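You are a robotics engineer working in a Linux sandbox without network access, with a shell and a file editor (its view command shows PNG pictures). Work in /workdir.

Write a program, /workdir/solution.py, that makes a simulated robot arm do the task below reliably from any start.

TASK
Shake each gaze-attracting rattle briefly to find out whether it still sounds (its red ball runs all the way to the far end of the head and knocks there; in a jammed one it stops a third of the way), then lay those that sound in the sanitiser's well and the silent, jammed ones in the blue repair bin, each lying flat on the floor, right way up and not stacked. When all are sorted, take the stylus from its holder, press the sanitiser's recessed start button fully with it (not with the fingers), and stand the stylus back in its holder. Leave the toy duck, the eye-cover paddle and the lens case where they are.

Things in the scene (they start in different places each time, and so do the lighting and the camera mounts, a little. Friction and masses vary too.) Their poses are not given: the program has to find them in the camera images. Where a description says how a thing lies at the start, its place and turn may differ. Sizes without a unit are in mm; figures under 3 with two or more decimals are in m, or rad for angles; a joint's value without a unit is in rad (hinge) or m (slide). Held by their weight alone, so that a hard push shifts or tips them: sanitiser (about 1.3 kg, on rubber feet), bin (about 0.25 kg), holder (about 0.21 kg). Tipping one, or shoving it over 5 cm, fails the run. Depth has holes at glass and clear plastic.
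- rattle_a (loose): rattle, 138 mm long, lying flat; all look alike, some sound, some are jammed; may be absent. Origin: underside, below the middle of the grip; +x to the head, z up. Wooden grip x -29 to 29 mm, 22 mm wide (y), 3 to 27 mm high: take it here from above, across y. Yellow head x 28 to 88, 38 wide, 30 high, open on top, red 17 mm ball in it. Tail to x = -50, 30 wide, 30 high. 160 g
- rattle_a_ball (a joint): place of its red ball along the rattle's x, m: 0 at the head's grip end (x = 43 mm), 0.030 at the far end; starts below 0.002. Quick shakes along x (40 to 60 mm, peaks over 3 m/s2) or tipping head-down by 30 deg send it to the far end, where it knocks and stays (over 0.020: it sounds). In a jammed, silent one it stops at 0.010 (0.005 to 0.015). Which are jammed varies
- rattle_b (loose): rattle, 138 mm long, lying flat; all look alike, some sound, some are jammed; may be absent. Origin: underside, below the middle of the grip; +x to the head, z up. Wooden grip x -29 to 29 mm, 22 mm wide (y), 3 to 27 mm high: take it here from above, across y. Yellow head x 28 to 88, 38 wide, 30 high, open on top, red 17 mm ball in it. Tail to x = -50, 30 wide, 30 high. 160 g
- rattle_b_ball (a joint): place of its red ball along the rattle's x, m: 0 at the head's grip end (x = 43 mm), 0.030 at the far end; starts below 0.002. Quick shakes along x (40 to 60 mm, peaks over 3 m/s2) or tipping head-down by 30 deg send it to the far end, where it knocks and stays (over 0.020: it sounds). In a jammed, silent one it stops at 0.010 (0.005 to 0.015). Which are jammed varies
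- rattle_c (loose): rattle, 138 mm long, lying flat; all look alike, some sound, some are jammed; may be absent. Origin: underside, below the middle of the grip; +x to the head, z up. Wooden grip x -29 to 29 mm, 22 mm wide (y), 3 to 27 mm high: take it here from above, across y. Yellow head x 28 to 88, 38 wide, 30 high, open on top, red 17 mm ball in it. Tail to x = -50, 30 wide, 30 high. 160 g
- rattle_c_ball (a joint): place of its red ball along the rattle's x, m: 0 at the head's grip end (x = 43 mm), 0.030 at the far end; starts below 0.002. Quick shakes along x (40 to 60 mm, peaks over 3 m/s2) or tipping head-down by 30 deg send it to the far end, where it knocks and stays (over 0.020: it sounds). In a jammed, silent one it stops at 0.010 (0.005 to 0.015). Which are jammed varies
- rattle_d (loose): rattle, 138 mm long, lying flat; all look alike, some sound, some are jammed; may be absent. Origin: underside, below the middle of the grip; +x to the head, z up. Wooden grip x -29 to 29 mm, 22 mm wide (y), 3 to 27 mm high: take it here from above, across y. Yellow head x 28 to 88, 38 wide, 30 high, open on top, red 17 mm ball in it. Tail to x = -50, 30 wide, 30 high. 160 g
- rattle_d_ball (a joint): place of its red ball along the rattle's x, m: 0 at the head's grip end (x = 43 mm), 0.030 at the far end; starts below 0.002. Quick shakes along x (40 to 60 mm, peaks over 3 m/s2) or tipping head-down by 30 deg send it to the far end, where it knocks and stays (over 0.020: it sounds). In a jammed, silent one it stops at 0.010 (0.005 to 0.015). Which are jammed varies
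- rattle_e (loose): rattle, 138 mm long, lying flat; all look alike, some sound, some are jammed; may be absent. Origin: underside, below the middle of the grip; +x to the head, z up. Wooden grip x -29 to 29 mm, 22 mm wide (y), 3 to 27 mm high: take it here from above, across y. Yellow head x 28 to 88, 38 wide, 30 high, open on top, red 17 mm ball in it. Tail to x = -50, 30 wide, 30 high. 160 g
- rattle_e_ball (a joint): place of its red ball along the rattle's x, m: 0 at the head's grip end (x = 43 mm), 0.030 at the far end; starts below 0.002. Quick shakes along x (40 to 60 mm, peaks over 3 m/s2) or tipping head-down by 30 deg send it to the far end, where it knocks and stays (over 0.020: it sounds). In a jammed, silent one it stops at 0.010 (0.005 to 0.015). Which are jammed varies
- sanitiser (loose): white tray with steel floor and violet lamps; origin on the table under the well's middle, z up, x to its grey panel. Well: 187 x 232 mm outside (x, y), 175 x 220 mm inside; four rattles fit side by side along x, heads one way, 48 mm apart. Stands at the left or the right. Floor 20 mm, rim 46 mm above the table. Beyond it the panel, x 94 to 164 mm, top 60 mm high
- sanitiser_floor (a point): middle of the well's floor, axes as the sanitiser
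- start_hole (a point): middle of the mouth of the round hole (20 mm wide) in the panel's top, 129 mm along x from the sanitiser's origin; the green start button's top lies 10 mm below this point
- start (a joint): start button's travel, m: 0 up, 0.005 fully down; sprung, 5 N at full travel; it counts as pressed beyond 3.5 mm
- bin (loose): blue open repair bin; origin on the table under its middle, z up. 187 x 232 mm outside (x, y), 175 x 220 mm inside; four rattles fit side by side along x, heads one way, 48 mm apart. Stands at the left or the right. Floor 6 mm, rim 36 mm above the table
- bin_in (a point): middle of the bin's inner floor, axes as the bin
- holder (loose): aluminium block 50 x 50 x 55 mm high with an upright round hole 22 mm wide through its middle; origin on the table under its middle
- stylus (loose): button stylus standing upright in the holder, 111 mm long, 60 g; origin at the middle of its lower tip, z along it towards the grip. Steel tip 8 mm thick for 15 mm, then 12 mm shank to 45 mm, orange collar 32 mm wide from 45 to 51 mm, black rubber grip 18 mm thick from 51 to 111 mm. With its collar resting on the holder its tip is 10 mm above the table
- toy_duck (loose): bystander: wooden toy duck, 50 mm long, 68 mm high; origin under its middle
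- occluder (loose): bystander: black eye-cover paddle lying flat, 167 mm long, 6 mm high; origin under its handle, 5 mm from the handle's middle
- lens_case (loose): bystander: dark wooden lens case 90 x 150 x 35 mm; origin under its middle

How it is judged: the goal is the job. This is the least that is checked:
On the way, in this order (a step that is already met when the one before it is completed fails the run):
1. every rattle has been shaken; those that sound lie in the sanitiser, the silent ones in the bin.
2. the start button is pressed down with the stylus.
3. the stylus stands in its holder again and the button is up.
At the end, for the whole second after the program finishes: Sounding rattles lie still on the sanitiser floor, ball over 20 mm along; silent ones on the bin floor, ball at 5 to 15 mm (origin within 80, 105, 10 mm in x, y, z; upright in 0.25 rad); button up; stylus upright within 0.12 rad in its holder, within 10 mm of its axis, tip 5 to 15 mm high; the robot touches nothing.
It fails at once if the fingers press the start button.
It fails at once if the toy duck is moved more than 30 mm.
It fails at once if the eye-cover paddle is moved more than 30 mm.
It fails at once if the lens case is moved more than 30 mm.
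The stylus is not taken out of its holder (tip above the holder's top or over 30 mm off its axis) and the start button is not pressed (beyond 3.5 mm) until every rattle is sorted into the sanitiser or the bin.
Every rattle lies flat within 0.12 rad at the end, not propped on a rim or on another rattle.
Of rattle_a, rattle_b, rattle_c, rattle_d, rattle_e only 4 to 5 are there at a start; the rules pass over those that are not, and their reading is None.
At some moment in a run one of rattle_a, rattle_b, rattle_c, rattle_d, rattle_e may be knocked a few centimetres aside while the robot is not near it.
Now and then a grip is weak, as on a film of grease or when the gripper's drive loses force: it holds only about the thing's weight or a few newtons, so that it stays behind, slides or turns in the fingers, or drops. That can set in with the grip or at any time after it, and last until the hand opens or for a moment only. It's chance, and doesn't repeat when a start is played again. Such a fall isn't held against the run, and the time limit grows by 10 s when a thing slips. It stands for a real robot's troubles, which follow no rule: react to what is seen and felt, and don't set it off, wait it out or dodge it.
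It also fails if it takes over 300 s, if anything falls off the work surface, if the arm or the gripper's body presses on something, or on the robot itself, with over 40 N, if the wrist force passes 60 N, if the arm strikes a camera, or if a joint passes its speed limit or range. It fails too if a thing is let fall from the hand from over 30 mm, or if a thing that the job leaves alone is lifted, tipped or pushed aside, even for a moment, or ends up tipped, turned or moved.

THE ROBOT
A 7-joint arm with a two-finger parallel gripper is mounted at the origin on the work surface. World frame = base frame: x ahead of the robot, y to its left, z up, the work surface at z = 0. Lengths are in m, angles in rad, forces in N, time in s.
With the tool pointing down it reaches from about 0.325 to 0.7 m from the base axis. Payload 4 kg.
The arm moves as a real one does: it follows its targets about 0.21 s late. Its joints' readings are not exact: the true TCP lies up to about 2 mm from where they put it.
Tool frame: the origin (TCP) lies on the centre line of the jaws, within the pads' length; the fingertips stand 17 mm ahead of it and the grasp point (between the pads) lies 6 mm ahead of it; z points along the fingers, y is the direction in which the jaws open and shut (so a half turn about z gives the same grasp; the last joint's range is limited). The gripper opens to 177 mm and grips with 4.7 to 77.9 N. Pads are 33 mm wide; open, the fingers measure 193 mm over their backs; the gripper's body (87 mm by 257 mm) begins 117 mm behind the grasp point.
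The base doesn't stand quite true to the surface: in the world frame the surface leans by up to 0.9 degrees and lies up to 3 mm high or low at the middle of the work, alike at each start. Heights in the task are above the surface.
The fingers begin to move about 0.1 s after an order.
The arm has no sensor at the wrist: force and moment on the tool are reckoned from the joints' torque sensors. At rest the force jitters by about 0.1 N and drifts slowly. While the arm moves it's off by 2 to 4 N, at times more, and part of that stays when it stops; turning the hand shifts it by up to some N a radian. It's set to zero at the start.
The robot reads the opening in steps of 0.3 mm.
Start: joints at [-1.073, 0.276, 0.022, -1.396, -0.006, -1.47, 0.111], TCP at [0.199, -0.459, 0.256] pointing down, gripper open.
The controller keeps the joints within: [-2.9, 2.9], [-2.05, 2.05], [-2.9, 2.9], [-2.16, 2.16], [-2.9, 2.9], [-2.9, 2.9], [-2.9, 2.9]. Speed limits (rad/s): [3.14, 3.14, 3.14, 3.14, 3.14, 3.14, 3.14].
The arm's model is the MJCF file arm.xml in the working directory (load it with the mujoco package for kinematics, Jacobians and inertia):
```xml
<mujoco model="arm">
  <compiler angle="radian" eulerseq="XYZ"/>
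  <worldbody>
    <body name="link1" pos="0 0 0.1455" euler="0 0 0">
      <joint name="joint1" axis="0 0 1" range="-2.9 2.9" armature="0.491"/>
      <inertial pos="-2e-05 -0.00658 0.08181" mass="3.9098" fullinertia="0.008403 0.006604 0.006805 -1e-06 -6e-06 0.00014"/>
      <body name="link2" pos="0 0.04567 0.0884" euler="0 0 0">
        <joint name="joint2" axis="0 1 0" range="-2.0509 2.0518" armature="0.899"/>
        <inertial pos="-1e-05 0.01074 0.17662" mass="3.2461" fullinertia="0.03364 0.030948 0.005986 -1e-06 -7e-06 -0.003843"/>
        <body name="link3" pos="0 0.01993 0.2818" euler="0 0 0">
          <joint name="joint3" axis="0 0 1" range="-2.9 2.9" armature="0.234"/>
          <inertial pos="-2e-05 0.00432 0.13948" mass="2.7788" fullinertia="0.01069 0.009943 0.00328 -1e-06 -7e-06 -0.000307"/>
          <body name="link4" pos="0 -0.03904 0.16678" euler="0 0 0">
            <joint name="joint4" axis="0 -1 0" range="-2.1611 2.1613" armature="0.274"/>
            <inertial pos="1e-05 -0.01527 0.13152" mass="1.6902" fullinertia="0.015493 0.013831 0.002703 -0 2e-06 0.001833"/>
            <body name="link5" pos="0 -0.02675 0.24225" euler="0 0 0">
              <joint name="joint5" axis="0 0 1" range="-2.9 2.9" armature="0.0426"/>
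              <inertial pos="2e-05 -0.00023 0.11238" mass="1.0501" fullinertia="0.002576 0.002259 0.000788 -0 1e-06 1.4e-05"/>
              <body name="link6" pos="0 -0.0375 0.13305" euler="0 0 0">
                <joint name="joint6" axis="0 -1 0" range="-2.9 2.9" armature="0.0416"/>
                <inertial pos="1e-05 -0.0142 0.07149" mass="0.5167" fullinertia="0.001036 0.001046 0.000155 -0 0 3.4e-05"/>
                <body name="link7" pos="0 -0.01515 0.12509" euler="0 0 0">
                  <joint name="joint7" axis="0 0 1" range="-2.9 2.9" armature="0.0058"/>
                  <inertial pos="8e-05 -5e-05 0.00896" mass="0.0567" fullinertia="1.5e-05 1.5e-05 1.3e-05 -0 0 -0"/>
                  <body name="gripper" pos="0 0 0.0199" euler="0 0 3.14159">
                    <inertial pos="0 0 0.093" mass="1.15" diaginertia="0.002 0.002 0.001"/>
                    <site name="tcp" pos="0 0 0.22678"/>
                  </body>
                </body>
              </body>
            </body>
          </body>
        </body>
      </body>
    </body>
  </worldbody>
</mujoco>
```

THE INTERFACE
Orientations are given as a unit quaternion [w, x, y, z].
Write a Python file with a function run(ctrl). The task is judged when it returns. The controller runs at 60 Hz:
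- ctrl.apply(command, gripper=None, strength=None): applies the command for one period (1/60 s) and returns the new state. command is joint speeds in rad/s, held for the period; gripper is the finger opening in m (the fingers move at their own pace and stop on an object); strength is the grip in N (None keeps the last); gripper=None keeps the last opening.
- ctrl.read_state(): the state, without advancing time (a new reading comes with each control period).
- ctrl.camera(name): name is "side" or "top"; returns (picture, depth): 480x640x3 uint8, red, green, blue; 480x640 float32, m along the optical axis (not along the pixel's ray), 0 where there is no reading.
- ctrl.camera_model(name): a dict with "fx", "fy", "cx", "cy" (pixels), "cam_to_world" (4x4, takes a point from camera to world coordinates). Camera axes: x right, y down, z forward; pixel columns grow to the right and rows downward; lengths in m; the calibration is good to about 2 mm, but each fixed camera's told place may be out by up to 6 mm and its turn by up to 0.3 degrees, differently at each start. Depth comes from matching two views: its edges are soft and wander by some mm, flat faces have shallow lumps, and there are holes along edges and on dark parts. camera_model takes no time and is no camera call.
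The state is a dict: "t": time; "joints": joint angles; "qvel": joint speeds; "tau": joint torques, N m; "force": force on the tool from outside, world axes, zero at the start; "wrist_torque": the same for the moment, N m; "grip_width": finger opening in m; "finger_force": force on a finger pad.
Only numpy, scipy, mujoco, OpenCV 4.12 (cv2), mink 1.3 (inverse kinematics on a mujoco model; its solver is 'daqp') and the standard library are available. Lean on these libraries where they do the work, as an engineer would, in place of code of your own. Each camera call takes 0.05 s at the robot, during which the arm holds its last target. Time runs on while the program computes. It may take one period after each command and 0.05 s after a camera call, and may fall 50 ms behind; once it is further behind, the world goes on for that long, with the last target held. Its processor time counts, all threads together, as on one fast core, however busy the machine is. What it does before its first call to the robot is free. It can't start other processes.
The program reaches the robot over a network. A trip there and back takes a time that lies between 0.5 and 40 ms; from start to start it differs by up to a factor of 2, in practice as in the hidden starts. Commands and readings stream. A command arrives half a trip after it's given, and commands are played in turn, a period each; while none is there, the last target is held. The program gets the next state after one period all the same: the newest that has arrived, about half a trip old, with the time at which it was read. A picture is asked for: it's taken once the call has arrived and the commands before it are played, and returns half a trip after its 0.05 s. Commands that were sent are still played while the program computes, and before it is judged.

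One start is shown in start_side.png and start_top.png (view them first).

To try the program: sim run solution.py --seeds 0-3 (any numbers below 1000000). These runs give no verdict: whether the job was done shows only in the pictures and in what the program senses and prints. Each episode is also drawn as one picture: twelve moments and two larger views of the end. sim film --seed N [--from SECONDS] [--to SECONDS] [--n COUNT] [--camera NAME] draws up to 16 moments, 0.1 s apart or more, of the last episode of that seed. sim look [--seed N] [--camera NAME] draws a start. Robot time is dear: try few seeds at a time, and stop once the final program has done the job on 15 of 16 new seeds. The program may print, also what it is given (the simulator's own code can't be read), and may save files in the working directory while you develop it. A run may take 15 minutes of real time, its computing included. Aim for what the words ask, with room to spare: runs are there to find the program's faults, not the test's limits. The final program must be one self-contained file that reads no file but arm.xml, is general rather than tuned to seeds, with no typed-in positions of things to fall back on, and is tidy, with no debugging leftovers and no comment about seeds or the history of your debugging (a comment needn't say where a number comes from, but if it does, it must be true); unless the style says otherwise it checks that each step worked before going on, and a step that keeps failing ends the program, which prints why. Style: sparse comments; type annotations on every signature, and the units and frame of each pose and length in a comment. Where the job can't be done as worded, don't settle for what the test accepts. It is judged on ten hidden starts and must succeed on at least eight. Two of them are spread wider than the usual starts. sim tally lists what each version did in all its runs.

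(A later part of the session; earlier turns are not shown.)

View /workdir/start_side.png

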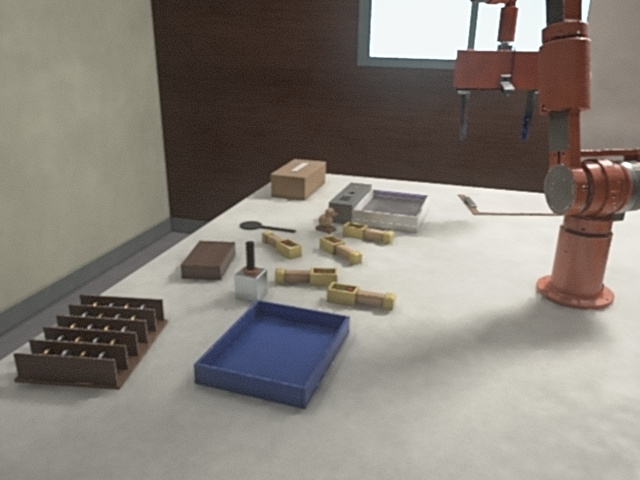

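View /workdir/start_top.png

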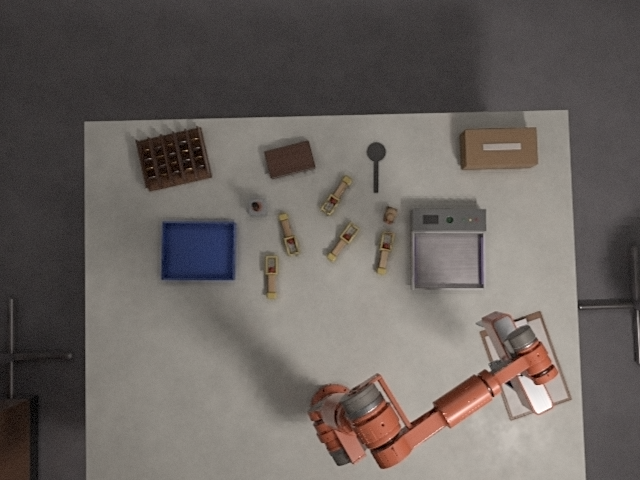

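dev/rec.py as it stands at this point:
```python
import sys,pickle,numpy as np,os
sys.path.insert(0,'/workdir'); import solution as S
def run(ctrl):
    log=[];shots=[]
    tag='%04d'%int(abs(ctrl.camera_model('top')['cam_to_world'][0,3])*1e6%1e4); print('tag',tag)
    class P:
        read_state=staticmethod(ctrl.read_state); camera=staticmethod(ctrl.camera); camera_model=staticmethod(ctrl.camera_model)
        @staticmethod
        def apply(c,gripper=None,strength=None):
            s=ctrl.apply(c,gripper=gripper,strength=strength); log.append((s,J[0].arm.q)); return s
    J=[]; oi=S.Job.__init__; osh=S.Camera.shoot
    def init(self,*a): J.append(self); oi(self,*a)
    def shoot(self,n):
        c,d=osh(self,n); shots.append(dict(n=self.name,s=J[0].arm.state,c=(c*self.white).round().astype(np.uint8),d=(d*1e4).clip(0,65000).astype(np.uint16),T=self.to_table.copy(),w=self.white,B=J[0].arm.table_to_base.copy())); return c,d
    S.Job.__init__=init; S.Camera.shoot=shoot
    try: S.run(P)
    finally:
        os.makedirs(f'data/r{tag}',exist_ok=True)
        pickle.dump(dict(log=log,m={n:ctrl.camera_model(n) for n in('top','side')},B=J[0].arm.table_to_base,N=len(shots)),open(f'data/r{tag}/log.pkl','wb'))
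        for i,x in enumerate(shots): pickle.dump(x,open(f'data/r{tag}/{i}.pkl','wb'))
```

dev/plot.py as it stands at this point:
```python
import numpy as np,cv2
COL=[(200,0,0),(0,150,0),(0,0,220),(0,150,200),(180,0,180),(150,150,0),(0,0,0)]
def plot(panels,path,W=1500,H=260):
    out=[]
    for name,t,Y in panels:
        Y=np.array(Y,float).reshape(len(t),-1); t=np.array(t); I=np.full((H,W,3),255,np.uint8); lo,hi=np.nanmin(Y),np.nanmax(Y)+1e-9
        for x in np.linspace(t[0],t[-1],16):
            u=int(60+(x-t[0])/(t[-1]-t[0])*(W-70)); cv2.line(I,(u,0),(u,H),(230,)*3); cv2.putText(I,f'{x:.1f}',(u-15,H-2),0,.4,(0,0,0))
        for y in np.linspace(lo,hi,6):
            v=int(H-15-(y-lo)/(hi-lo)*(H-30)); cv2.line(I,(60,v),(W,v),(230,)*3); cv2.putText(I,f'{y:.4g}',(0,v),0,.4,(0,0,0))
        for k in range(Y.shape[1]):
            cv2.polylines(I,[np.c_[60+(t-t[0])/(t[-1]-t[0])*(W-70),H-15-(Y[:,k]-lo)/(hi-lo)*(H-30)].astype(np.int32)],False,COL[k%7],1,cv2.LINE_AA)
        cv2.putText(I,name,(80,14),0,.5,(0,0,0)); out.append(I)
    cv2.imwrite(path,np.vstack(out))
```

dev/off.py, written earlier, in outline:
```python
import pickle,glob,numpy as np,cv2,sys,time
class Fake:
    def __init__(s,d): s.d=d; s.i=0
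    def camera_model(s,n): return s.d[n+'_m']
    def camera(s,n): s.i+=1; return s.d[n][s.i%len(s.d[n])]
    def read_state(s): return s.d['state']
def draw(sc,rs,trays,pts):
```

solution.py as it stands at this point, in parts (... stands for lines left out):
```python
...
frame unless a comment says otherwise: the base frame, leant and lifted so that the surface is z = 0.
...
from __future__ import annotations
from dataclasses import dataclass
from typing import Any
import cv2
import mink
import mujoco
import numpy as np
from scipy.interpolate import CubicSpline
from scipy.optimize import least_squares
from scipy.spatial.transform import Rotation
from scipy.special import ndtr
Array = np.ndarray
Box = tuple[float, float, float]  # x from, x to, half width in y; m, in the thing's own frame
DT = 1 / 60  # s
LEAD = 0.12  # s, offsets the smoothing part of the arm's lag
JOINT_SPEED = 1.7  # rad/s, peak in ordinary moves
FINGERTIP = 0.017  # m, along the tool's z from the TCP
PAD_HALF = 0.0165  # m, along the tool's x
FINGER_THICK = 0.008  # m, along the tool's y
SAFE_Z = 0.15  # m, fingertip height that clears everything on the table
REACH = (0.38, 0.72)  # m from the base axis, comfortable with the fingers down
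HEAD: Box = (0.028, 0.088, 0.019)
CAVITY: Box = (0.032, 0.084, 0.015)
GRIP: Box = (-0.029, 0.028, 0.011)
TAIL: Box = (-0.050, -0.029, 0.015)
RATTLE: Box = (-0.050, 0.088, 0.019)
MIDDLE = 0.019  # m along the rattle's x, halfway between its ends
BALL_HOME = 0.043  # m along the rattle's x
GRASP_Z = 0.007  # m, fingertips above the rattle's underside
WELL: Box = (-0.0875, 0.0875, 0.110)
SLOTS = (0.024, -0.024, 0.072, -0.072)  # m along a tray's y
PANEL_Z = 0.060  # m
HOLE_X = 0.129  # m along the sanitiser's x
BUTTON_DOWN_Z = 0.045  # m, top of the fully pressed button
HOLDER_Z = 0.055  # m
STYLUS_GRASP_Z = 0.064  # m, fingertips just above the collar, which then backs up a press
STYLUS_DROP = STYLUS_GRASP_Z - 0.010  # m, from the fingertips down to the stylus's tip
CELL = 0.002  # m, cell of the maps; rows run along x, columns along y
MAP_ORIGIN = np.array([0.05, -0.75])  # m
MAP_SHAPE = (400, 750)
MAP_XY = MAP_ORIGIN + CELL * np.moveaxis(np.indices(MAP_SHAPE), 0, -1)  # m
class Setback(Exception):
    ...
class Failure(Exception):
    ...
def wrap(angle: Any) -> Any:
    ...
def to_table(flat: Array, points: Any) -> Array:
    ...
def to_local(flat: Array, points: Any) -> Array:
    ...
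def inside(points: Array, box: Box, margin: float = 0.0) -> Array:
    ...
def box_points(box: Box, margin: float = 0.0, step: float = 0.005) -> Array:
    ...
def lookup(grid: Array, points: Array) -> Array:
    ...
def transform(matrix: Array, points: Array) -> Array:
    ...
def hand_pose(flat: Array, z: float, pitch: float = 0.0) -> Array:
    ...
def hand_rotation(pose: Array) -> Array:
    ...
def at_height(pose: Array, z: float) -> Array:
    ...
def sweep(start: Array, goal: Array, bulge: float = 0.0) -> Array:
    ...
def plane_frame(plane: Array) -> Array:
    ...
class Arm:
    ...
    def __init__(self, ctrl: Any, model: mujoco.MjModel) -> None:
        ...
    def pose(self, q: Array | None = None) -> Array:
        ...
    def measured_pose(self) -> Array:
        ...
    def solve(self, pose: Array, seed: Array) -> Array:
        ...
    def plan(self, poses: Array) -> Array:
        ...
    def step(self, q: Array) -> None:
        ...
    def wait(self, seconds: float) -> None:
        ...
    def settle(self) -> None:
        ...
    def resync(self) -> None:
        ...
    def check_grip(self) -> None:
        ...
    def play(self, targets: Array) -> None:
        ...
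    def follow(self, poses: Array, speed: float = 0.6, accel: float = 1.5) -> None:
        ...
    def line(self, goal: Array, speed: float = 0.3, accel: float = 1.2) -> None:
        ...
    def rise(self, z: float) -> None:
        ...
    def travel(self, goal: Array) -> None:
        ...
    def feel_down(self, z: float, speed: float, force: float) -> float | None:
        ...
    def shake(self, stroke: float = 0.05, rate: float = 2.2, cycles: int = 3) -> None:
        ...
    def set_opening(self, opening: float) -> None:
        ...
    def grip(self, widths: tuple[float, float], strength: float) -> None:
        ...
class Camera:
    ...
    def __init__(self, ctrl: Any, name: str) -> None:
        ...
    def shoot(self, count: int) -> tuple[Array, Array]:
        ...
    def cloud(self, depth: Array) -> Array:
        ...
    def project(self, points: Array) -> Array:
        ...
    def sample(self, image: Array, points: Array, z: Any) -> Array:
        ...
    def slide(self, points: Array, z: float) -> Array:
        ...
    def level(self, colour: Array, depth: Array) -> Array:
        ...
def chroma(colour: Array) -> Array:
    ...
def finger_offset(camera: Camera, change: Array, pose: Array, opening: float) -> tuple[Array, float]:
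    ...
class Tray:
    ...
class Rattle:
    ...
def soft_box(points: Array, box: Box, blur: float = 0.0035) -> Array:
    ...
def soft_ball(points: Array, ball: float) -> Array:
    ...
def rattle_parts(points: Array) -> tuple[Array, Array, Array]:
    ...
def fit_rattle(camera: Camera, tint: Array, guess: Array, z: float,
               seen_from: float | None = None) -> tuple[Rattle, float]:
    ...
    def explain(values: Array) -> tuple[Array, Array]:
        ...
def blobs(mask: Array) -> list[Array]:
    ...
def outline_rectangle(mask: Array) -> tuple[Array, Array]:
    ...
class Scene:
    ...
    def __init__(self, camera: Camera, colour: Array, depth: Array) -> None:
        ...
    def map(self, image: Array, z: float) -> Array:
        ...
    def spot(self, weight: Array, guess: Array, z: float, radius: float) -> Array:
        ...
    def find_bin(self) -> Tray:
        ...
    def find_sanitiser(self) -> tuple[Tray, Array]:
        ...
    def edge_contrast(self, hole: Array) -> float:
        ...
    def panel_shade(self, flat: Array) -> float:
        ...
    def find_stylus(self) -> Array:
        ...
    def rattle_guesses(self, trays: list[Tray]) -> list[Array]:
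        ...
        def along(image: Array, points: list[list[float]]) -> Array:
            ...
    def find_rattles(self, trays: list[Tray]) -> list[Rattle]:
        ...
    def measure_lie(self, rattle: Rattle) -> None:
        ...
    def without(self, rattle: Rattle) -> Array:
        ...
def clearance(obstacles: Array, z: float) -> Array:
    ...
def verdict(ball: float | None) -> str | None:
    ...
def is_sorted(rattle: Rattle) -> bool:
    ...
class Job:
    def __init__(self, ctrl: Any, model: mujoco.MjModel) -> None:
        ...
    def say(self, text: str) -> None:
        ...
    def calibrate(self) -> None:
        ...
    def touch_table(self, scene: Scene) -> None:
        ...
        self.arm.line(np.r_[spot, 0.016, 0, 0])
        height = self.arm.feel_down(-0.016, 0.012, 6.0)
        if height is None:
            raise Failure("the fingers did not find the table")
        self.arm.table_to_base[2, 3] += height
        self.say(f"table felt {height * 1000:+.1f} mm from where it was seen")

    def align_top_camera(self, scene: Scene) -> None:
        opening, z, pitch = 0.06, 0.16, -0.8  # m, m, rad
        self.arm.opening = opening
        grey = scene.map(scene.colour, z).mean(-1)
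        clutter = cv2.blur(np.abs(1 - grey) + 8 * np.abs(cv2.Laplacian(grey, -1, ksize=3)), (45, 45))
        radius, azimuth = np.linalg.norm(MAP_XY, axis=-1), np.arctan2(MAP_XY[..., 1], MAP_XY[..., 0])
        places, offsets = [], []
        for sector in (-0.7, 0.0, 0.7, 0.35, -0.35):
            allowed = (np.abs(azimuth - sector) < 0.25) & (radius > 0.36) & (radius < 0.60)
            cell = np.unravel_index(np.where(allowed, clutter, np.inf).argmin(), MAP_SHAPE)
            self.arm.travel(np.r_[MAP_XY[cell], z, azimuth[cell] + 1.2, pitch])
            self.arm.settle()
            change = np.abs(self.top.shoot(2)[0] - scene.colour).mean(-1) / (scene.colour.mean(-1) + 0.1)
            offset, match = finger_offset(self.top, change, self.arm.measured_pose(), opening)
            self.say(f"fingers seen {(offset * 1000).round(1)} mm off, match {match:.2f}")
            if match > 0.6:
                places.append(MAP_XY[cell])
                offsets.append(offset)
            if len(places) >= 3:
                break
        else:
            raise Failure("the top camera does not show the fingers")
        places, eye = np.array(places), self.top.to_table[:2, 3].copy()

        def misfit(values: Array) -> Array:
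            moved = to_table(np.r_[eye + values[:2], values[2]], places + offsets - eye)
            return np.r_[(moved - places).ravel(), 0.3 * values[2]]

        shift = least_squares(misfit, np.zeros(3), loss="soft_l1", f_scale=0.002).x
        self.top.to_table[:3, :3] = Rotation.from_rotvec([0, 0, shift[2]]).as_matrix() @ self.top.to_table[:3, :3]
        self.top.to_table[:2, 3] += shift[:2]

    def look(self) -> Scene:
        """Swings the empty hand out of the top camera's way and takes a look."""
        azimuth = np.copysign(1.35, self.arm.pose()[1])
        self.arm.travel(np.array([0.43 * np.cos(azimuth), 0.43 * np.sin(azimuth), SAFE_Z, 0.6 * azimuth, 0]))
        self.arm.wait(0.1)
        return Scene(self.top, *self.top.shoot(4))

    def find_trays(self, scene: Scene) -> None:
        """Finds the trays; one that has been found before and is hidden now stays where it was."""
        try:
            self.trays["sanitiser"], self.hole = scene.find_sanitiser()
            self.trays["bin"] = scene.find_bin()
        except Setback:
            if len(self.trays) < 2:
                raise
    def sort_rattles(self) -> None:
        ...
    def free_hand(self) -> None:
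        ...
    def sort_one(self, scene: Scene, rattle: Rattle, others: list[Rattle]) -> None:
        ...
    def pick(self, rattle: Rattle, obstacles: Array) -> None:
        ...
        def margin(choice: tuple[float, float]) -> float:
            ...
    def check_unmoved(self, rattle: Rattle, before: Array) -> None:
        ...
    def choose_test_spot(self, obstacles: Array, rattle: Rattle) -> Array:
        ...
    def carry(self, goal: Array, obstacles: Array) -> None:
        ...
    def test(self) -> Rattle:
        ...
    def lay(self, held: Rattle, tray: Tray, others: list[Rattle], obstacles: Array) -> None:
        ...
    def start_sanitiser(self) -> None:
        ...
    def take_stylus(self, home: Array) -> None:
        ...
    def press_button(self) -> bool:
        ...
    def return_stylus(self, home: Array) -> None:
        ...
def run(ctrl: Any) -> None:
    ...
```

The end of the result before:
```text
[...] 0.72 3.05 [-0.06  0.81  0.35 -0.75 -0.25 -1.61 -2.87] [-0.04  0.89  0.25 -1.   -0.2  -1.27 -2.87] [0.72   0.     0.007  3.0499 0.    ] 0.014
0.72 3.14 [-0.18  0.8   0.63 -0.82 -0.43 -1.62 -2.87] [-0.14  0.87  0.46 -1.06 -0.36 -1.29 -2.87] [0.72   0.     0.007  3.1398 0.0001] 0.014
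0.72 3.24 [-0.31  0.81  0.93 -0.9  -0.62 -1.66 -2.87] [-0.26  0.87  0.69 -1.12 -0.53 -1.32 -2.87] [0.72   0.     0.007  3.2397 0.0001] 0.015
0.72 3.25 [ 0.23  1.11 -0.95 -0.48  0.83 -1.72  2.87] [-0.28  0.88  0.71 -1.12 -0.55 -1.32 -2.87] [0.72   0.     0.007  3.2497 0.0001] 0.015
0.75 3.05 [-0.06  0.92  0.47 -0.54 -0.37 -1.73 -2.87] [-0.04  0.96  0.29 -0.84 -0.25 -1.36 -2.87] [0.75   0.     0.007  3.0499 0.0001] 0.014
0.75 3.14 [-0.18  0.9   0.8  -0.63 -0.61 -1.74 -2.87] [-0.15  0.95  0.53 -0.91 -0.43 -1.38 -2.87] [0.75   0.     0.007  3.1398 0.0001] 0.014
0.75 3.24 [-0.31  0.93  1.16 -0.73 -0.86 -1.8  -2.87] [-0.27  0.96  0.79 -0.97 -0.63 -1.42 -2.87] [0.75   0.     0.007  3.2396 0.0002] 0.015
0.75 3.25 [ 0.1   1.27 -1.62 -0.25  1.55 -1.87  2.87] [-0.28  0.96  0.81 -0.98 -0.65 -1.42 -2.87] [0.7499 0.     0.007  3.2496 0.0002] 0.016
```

```bash
cd /workdir; time sim run dev/rec.py --seeds 0
```

```text
seed 0: ran (14.57 s, 0.28 s of it while the program computed)
  peaks (forces smoothed over 0.04 s; joint_speed as a share of its limit): {'wrist_N': 12.63, 'joint_speed': 0.63}
  printed:
    tag 7906
       5.1 s  table felt +2.3 mm from where it was seen
       8.7 s  fingers seen [2.5 1. ] mm off, match 0.98
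       9.7 s  fingers seen [3.2 0.2] mm off, match 0.98
      11.3 s  fingers seen [7.  1.6] mm off, match 0.98
      11.3 s  setback: the hand cannot reach [ 0.206  0.327  0.156  1.557 -0.5  ]
      11.6 s  setback: the hand cannot reach [ 0.206  0.327  0.156  1.557 -0.5  ]
      11.9 s  setback: the hand cannot reach [ 0.206  0.327  0.156  1.557 -0.5  ]
      12.1 s  setback: the hand cannot reach [ 0.206  0.327  0.156  1.557 -0.5  ]
      12.3 s  setback: the hand cannot reach [ 0.206  0.327  0.156  1.557 -0.5  ]
      12.6 s  setback: the hand cannot reach [ 0.206  0.327  0.156  1.557 -0.5  ]
      12.8 s  setback: the hand cannot reach [ 0.206  0.327  0.156  1.557 -0.5  ]
      13.0 s  setback: the hand cannot reach [ 0.206  0.327  0.156  1.557 -0.5  ]
      13.3 s  stopped: sorting keeps failing: the hand cannot reach [ 0.206  0.327  0.156  1.557 -0.5  ]
seed 0 drawn, picture: /workdir/pics/film_9_0.png
1 run

real	0m25.652s
user	0m0.039s
sys	0m0.012s
```

```bash
cd /workdir; python - <<'E'
s=open('solution.py').read()
a=s.index('    def align_top_camera'); b=s.index('    def look(')
s=s[:a]+'''    def align_top_camera(self, scene: Scene) -> None:
        """Shows the fingers to the top camera over plain patches, pointing both ways round the
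        base so that an error in where they seem to end cancels."""
        arm = self.arm
        opening, z, pitch = 0.06, 0.16, -0.8  # m, m, rad
        arm.opening = opening
        grey = scene.map(scene.colour, z).mean(-1)
        clutter = cv2.blur(np.abs(1 - grey) + 8 * np.abs(cv2.Laplacian(grey, -1, ksize=3)), (45, 45))
        radius, azimuth = np.linalg.norm(MAP_XY, axis=-1), np.arctan2(MAP_XY[..., 1], MAP_XY[..., 0])
        places, offsets, headings = [], [], []
        for way in (1, -1):
            poses = []
            for sector in way * np.array([-0.6, 0.0, 0.6]):
                allowed = (np.abs(azimuth - sector) < 0.25) & (radius > 0.39) & (radius < 0.60)
                cell = np.unravel_index(np.where(allowed, clutter, np.inf).argmin(), MAP_SHAPE)
                poses.append(np.r_[MAP_XY[cell], z, azimuth[cell] + way * np.pi / 2, pitch])
            arm.travel(np.r_[poses[0][:4], 0])
            for pose in poses:
                arm.travel(pose)
                arm.settle()
                change = np.abs(self.top.shoot(2)[0] - scene.colour).mean(-1) / (scene.colour.mean(-1) + 0.1)
                offset, match = finger_offset(self.top, change, arm.measured_pose(), opening)
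                self.say(f"fingers at {pose.round(2)} seen {(offset * 1000).round(1)} mm off, match {match:.2f}")
                if match > 0.75:
                    places.append(pose[:2])
                    offsets.append(offset)
                    headings.append([np.cos(pose[3]), np.sin(pose[3])])
            arm.travel(np.r_[poses[-1][:4], 0])
        if len(places) < 3:
            raise Failure("the top camera does not show the fingers")
        places, eye = np.array(places), self.top.to_table[:2, 3].copy()

        def misfit(values: Array) -> Array:
            moved = to_table(np.r_[eye + values[:2], values[2]], places + offsets - eye)
            return np.r_[(moved - places - values[3] * np.array(headings)).ravel(), 0.3 * values[2:]]

        fit = least_squares(misfit, np.zeros(4), loss="soft_l1", f_scale=0.002)
        self.say(f"shift {(fit.x * 1000).round(1)} res {(fit.fun * 1000).round(1)}")
        self.top.to_table[:3, :3] = Rotation.from_rotvec([0, 0, fit.x[2]]).as_matrix() @ self.top.to_table[:3, :3]
        self.top.to_table[:2, 3] += fit.x[:2]

'''+s[b:]
open('solution.py','w').write(s)
E
cat > dev/kin.py <<'E'
import sys; sys.path.insert(0,'.'); import solution as S, numpy as np, mujoco
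class C:
    def read_state(s): return dict(joints=np.array([-1.073, 0.276, 0.022, -1.396, -0.006, -1.47, 0.111]),t=0,grip_width=.02,force=np.zeros(3))
    def apply(s,*a,**k): s.n+=1; return s.read_state()
    n=0
c=C(); a=S.Arm(c,mujoco.MjModel.from_xml_path('arm.xml')); q0=a.q; rng=np.random.default_rng(0)
for k in range(30):
    a.q=a.sent=q0; c.n=0
    try:
        a.travel(np.array([rng.uniform(.39,.6),0,.15,0,0]))
        for way in(1,-1):
            P=[]
            for sec in way*np.array([-.6,0,.6]):
                r=rng.choice([.39,.6]); z=sec+rng.uniform(-.25,.25); P.append(np.array([r*np.cos(z),r*np.sin(z),.16,z+way*np.pi/2,-.8]))
            a.travel(np.r_[P[0][:4],0])
            for p in P: a.travel(p)
            a.travel(np.r_[P[-1][:4],0])
        print(round(c.n/60,1),end=' ')
    except S.Setback as e: print(e)
E
python dev/kin.py && time sim run dev/rec.py --seeds 0
```

```text
12.8 12.9 12.6 12.9 12.6 12.7 13.2 12.9 12.6 12.9 12.5 12.8 12.5 13.1 12.8 13.3 12.5 12.9 12.6 12.4 12.8 12.6 12.7 12.4 12.8 12.8 13.0 13.0 12.8 12.6 seed 0: stopped at 320.01 s: out of time (320.01 s, 8.81 s of it while the program computed)
  peaks (forces smoothed over 0.04 s; joint_speed as a share of its limit): {'wrist_N': 15.0, 'joint_speed': 0.74}
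  printed:
    tag 7906
       5.0 s  table felt +2.4 mm from where it was seen
       8.9 s  fingers at [ 0.36 -0.17  0.16  1.13 -0.8 ] seen [4.  0.3] mm off, match 0.98
       9.9 s  fingers at [ 0.4  -0.07  0.16  1.4  -0.8 ] seen [5.1 0.2] mm off, match 0.98
      11.5 s  fingers at [ 0.37  0.14  0.16  1.93 -0.8 ] seen [6.4 1.3] mm off, match 0.97
      17.1 s  fingers at [ 0.37  0.14  0.16 -1.22 -0.8 ] seen [3.1 6. ] mm off, match 0.93
      18.7 s  fingers at [ 0.4  -0.07  0.16 -1.74 -0.8 ] seen [4.6 6.3] mm off, match 0.97
      19.7 s  fingers at [ 0.36 -0.17  0.16 -2.01 -0.8 ] seen [5.2 6.4] mm off, match 0.97
      20.7 s  shift [-4.8 -3.4  0.2 -2.9] res [ 0.5 -0.5  0.8 -0.4  0.7  0.6 -0.7 -0.1 -0.6  0.1 -0.7  0.4  0.1 -0.9]
      22.8 s  4 rattles seen, 4 to sort
      34.4 s  in hand [-1.  -0.5  0. ] ball 0.030687367965873458 q 0.91
      34.4 s  ball at 31 mm: to the sanitiser
      39.2 s  laid -0.1
      41.2 s  4 rattles seen, 4 to sort
      51.4 s  in hand [-6.2 -0.7  0. ] ball 0.027940889300884644 q 0.90
      51.4 s  ball at 28 mm: to the sanitiser
      55.9 s  laid 11.2
      57.9 s  4 rattles seen, 4 to sort
      67.6 s  in hand [-4.8 -0.8  0. ] ball 0.02867213385549213 q 0.91
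      67.6 s  ball at 29 mm: to the sanitiser
      72.2 s  laid 8.8
      74.2 s  4 rattles seen, 4 to sort
      84.3 s  in hand [-4.8 -1.   0. ] ball 0.027068408216013404 q 0.91
      84.3 s  ball at 27 mm: to the sanitiser
      88.8 s  laid 10.5
      90.8 s  4 rattles seen, 4 to sort
     100.7 s  in hand [-5.  -0.8  0. ] ball 0.02766114943859172 q 0.92
     100.7 s  ball at 28 mm: to the sanitiser
     105.2 s  laid 11.1
     107.2 s  4 rattles seen, 4 to sort
     117.3 s  in hand [-5. -1.  0.] ball 0.02784727282323192 q 0.92
     117.3 s  ball at 28 mm: to the sanitiser
     121.8 s  laid 9.6
     123.8 s  4 rattles seen, 4 to sort
     133.8 s  in hand [-5.3 -1.4  0. ] ball 0.02718637818553475 q 0.92
     133.8 s  ball at 27 mm: to the sanitiser
     138.2 s  laid 11.1
     140.2 s  4 rattles seen, 4 to sort
     150.0 s  in hand [-5.1 -1.1  0. ] ball 0.027748864972608697 q 0.92
     150.0 s  ball at 28 mm: to the sanitiser
     154.6 s  laid 9.6
     156.5 s  4 rattles seen, 4 to sort
     166.7 s  in hand [-5.3 -1.2  0. ] ball 0.027125107780169987 q 0.92
     166.7 s  ball at 27 mm: to the sanitiser
     171.2 s  laid 10.4
     173.2 s  4 rattles seen, 4 to sort
     183.2 s  in hand [-5.8 -1.4  0. ] ball 0.02697619789939225 q 0.89
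     183.2 s  ball at 27 mm: to the sanitiser
     187.7 s  laid 11.8
     189.6 s  4 rattles seen, 4 to sort
     194.9 s  setback: the thing slipped out of the fingers
     196.6 s  4 rattles seen, 4 to sort
     206.8 s  in hand [-9.  -0.4  0. ] ball 0.026390874544512926 q 0.92
     206.8 s  ball at 26 mm: to the sanitiser
     211.3 s  laid 11.6
     213.3 s  4 rattles seen, 4 to sort
     223.2 s  in hand [-5.4 -1.3  0. ] ball 0.027143626834656497 q 0.91
     223.2 s  ball at 27 mm: to the sanitiser
     227.7 s  laid 11.1
     229.7 s  4 rattles seen, 4 to sort
     239.7 s  in hand [-5.2 -1.   0. ] ball 0.027337060581666708 q 0.92
     239.7 s  ball at 27 mm: to the sanitiser
     244.2 s  laid 10.7
     246.2 s  4 rattles seen, 4 to sort
     256.1 s  in hand [-5.2 -1.2  0. ] ball 0.027290598123696486 q 0.92
     256.1 s  ball at 27 mm: to the sanitiser
     260.6 s  laid 10.3
     262.6 s  4 rattles seen, 4 to sort
     272.6 s  in hand [-4.7 -0.9  0. ] ball 0.027212087412724968 q 0.91
     272.6 s  ball at 27 mm: to the sanitiser
     277.1 s  laid 10.1
     279.1 s  4 rattles seen, 4 to sort
     288.9 s  in hand [-4.8 -0.5  0. ] ball 0.027775763551276613 q 0.91
     288.9 s  ball at 28 mm: to the sanitiser
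     293.4 s  laid 9.8
     295.4 s  4 rattles seen, 4 to sort
     305.3 s  in hand [-3.8 -0.5  0. ] ball 0.02720620150078975 q 0.91
     305.3 s  ball at 27 mm: to the sanitiser
     309.8 s  laid 8.8
     311.8 s  4 rattles seen, 4 to sort
seed 0 drawn, picture: /workdir/pics/film_10_0.png
1 run

real	8m36.086s
user	0m0.054s
sys	0m0.012s
```

```bash
cd /workdir; cat > dev/rp.py <<'E'
import pickle,numpy as np,cv2,sys,mujoco
sys.path[:0]=['.','dev']; import solution as S
from plot import plot
from off import draw
np.set_printoptions(precision=4,suppress=True,linewidth=200)
class Run:
    def __init__(s,tag):
        s.tag=tag; s.d=pickle.load(open(f'data/r{tag}/log.pkl','rb')); s.L=s.d['log']; s.N=s.d['N']
        s.job=S.Job(s,mujoco.MjModel.from_xml_path('arm.xml')); s.job.arm.table_to_base=s.d['B']
    def camera_model(s,n): return s.d['m'][n]
    def read_state(s): return s.L[0][0]
    def shot(s,i):
        x=pickle.load(open(f'data/r{s.tag}/{i}.pkl','rb')); cam=getattr(s.job,x['n']); cam.to_table=x['T']; cam.white=x['w']
        x['col']=(x['c']/x['w']).astype(np.float32); x['dep']=x['d'].astype(np.float32)/1e4; x['cam']=cam; x['pose']=s.job.arm.pose(x['s']['joints']); x['t']=x['s']['t']; return x
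    def looks(s):
        for i in range(2,s.N):
            x=s.shot(i)
            if x['n']=='top' and abs(np.arctan2(x['pose'][1],x['pose'][0]))>1.25: yield x,S.Scene(x['cam'],x['col'],x['dep'])
    def plot(s,a,b):
        L=[l for l in s.L if a<=l[0]['t']<=b]; t=[l[0]['t'] for l in L]; A=s.job.arm
        P=np.array([A.pose(l[0]['joints']) for l in L]); C=np.array([A.pose(l[1]) for l in L]); g=lambda k:[l[0][k] for l in L]
        plot([('z',t,np.c_[P[:,2],C[:,2]]),('xy',t,np.c_[P[:,:2],C[:,:2]]-np.tile(P[:,:2].mean(0),2)),('F',t,g('force')),('w',t,np.minimum(g('grip_width'),.05)),('ff',t,g('finger_force'))],'pics/p.png'); return np.array(t),P
E
cat > dev/t.py <<'E'
from rp import *
r=Run('7906'); o=[]
for k,(x,sc) in enumerate(r.looks()):
    r.job.find_trays(sc); rs=sc.find_rattles(list(r.job.trays.values()))
    print(x['t'],[t.flat for t in r.job.trays.values()],r.job.hole,sc.find_stylus())
    for q in rs:
        print('  ',q.flat,round(q.ball,4),round(q.z,3),round(q.pitch,2),(1000*np.array([S.lookup(sc.height,S.to_table(q.flat,S.box_points((a,a+.008,.004),step=.002))).mean() for a in np.arange(-.048,.09,.01)])).round())
    if k in(1,2): o.append(draw(sc,rs,r.job.trays.values(),[]))
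    if k==3: break
cv2.imwrite('pics/o.png',np.vstack(o)); t,P=r.plot(24,40)
E
PYTHONPATH=dev python dev/t.py
```

View /workdir/pics/o.png

View /workdir/pics/p.png

```text
Traceback (most recent call last):
  File "/workdir/dev/t.py", line 1, in <module>
    from rp import *
  File "/workdir/dev/rp.py", line 1, in <module>
    import pickle,numpy as np,cv2,sys,mujoco
ModuleNotFoundError: No module named 'cv2'
```

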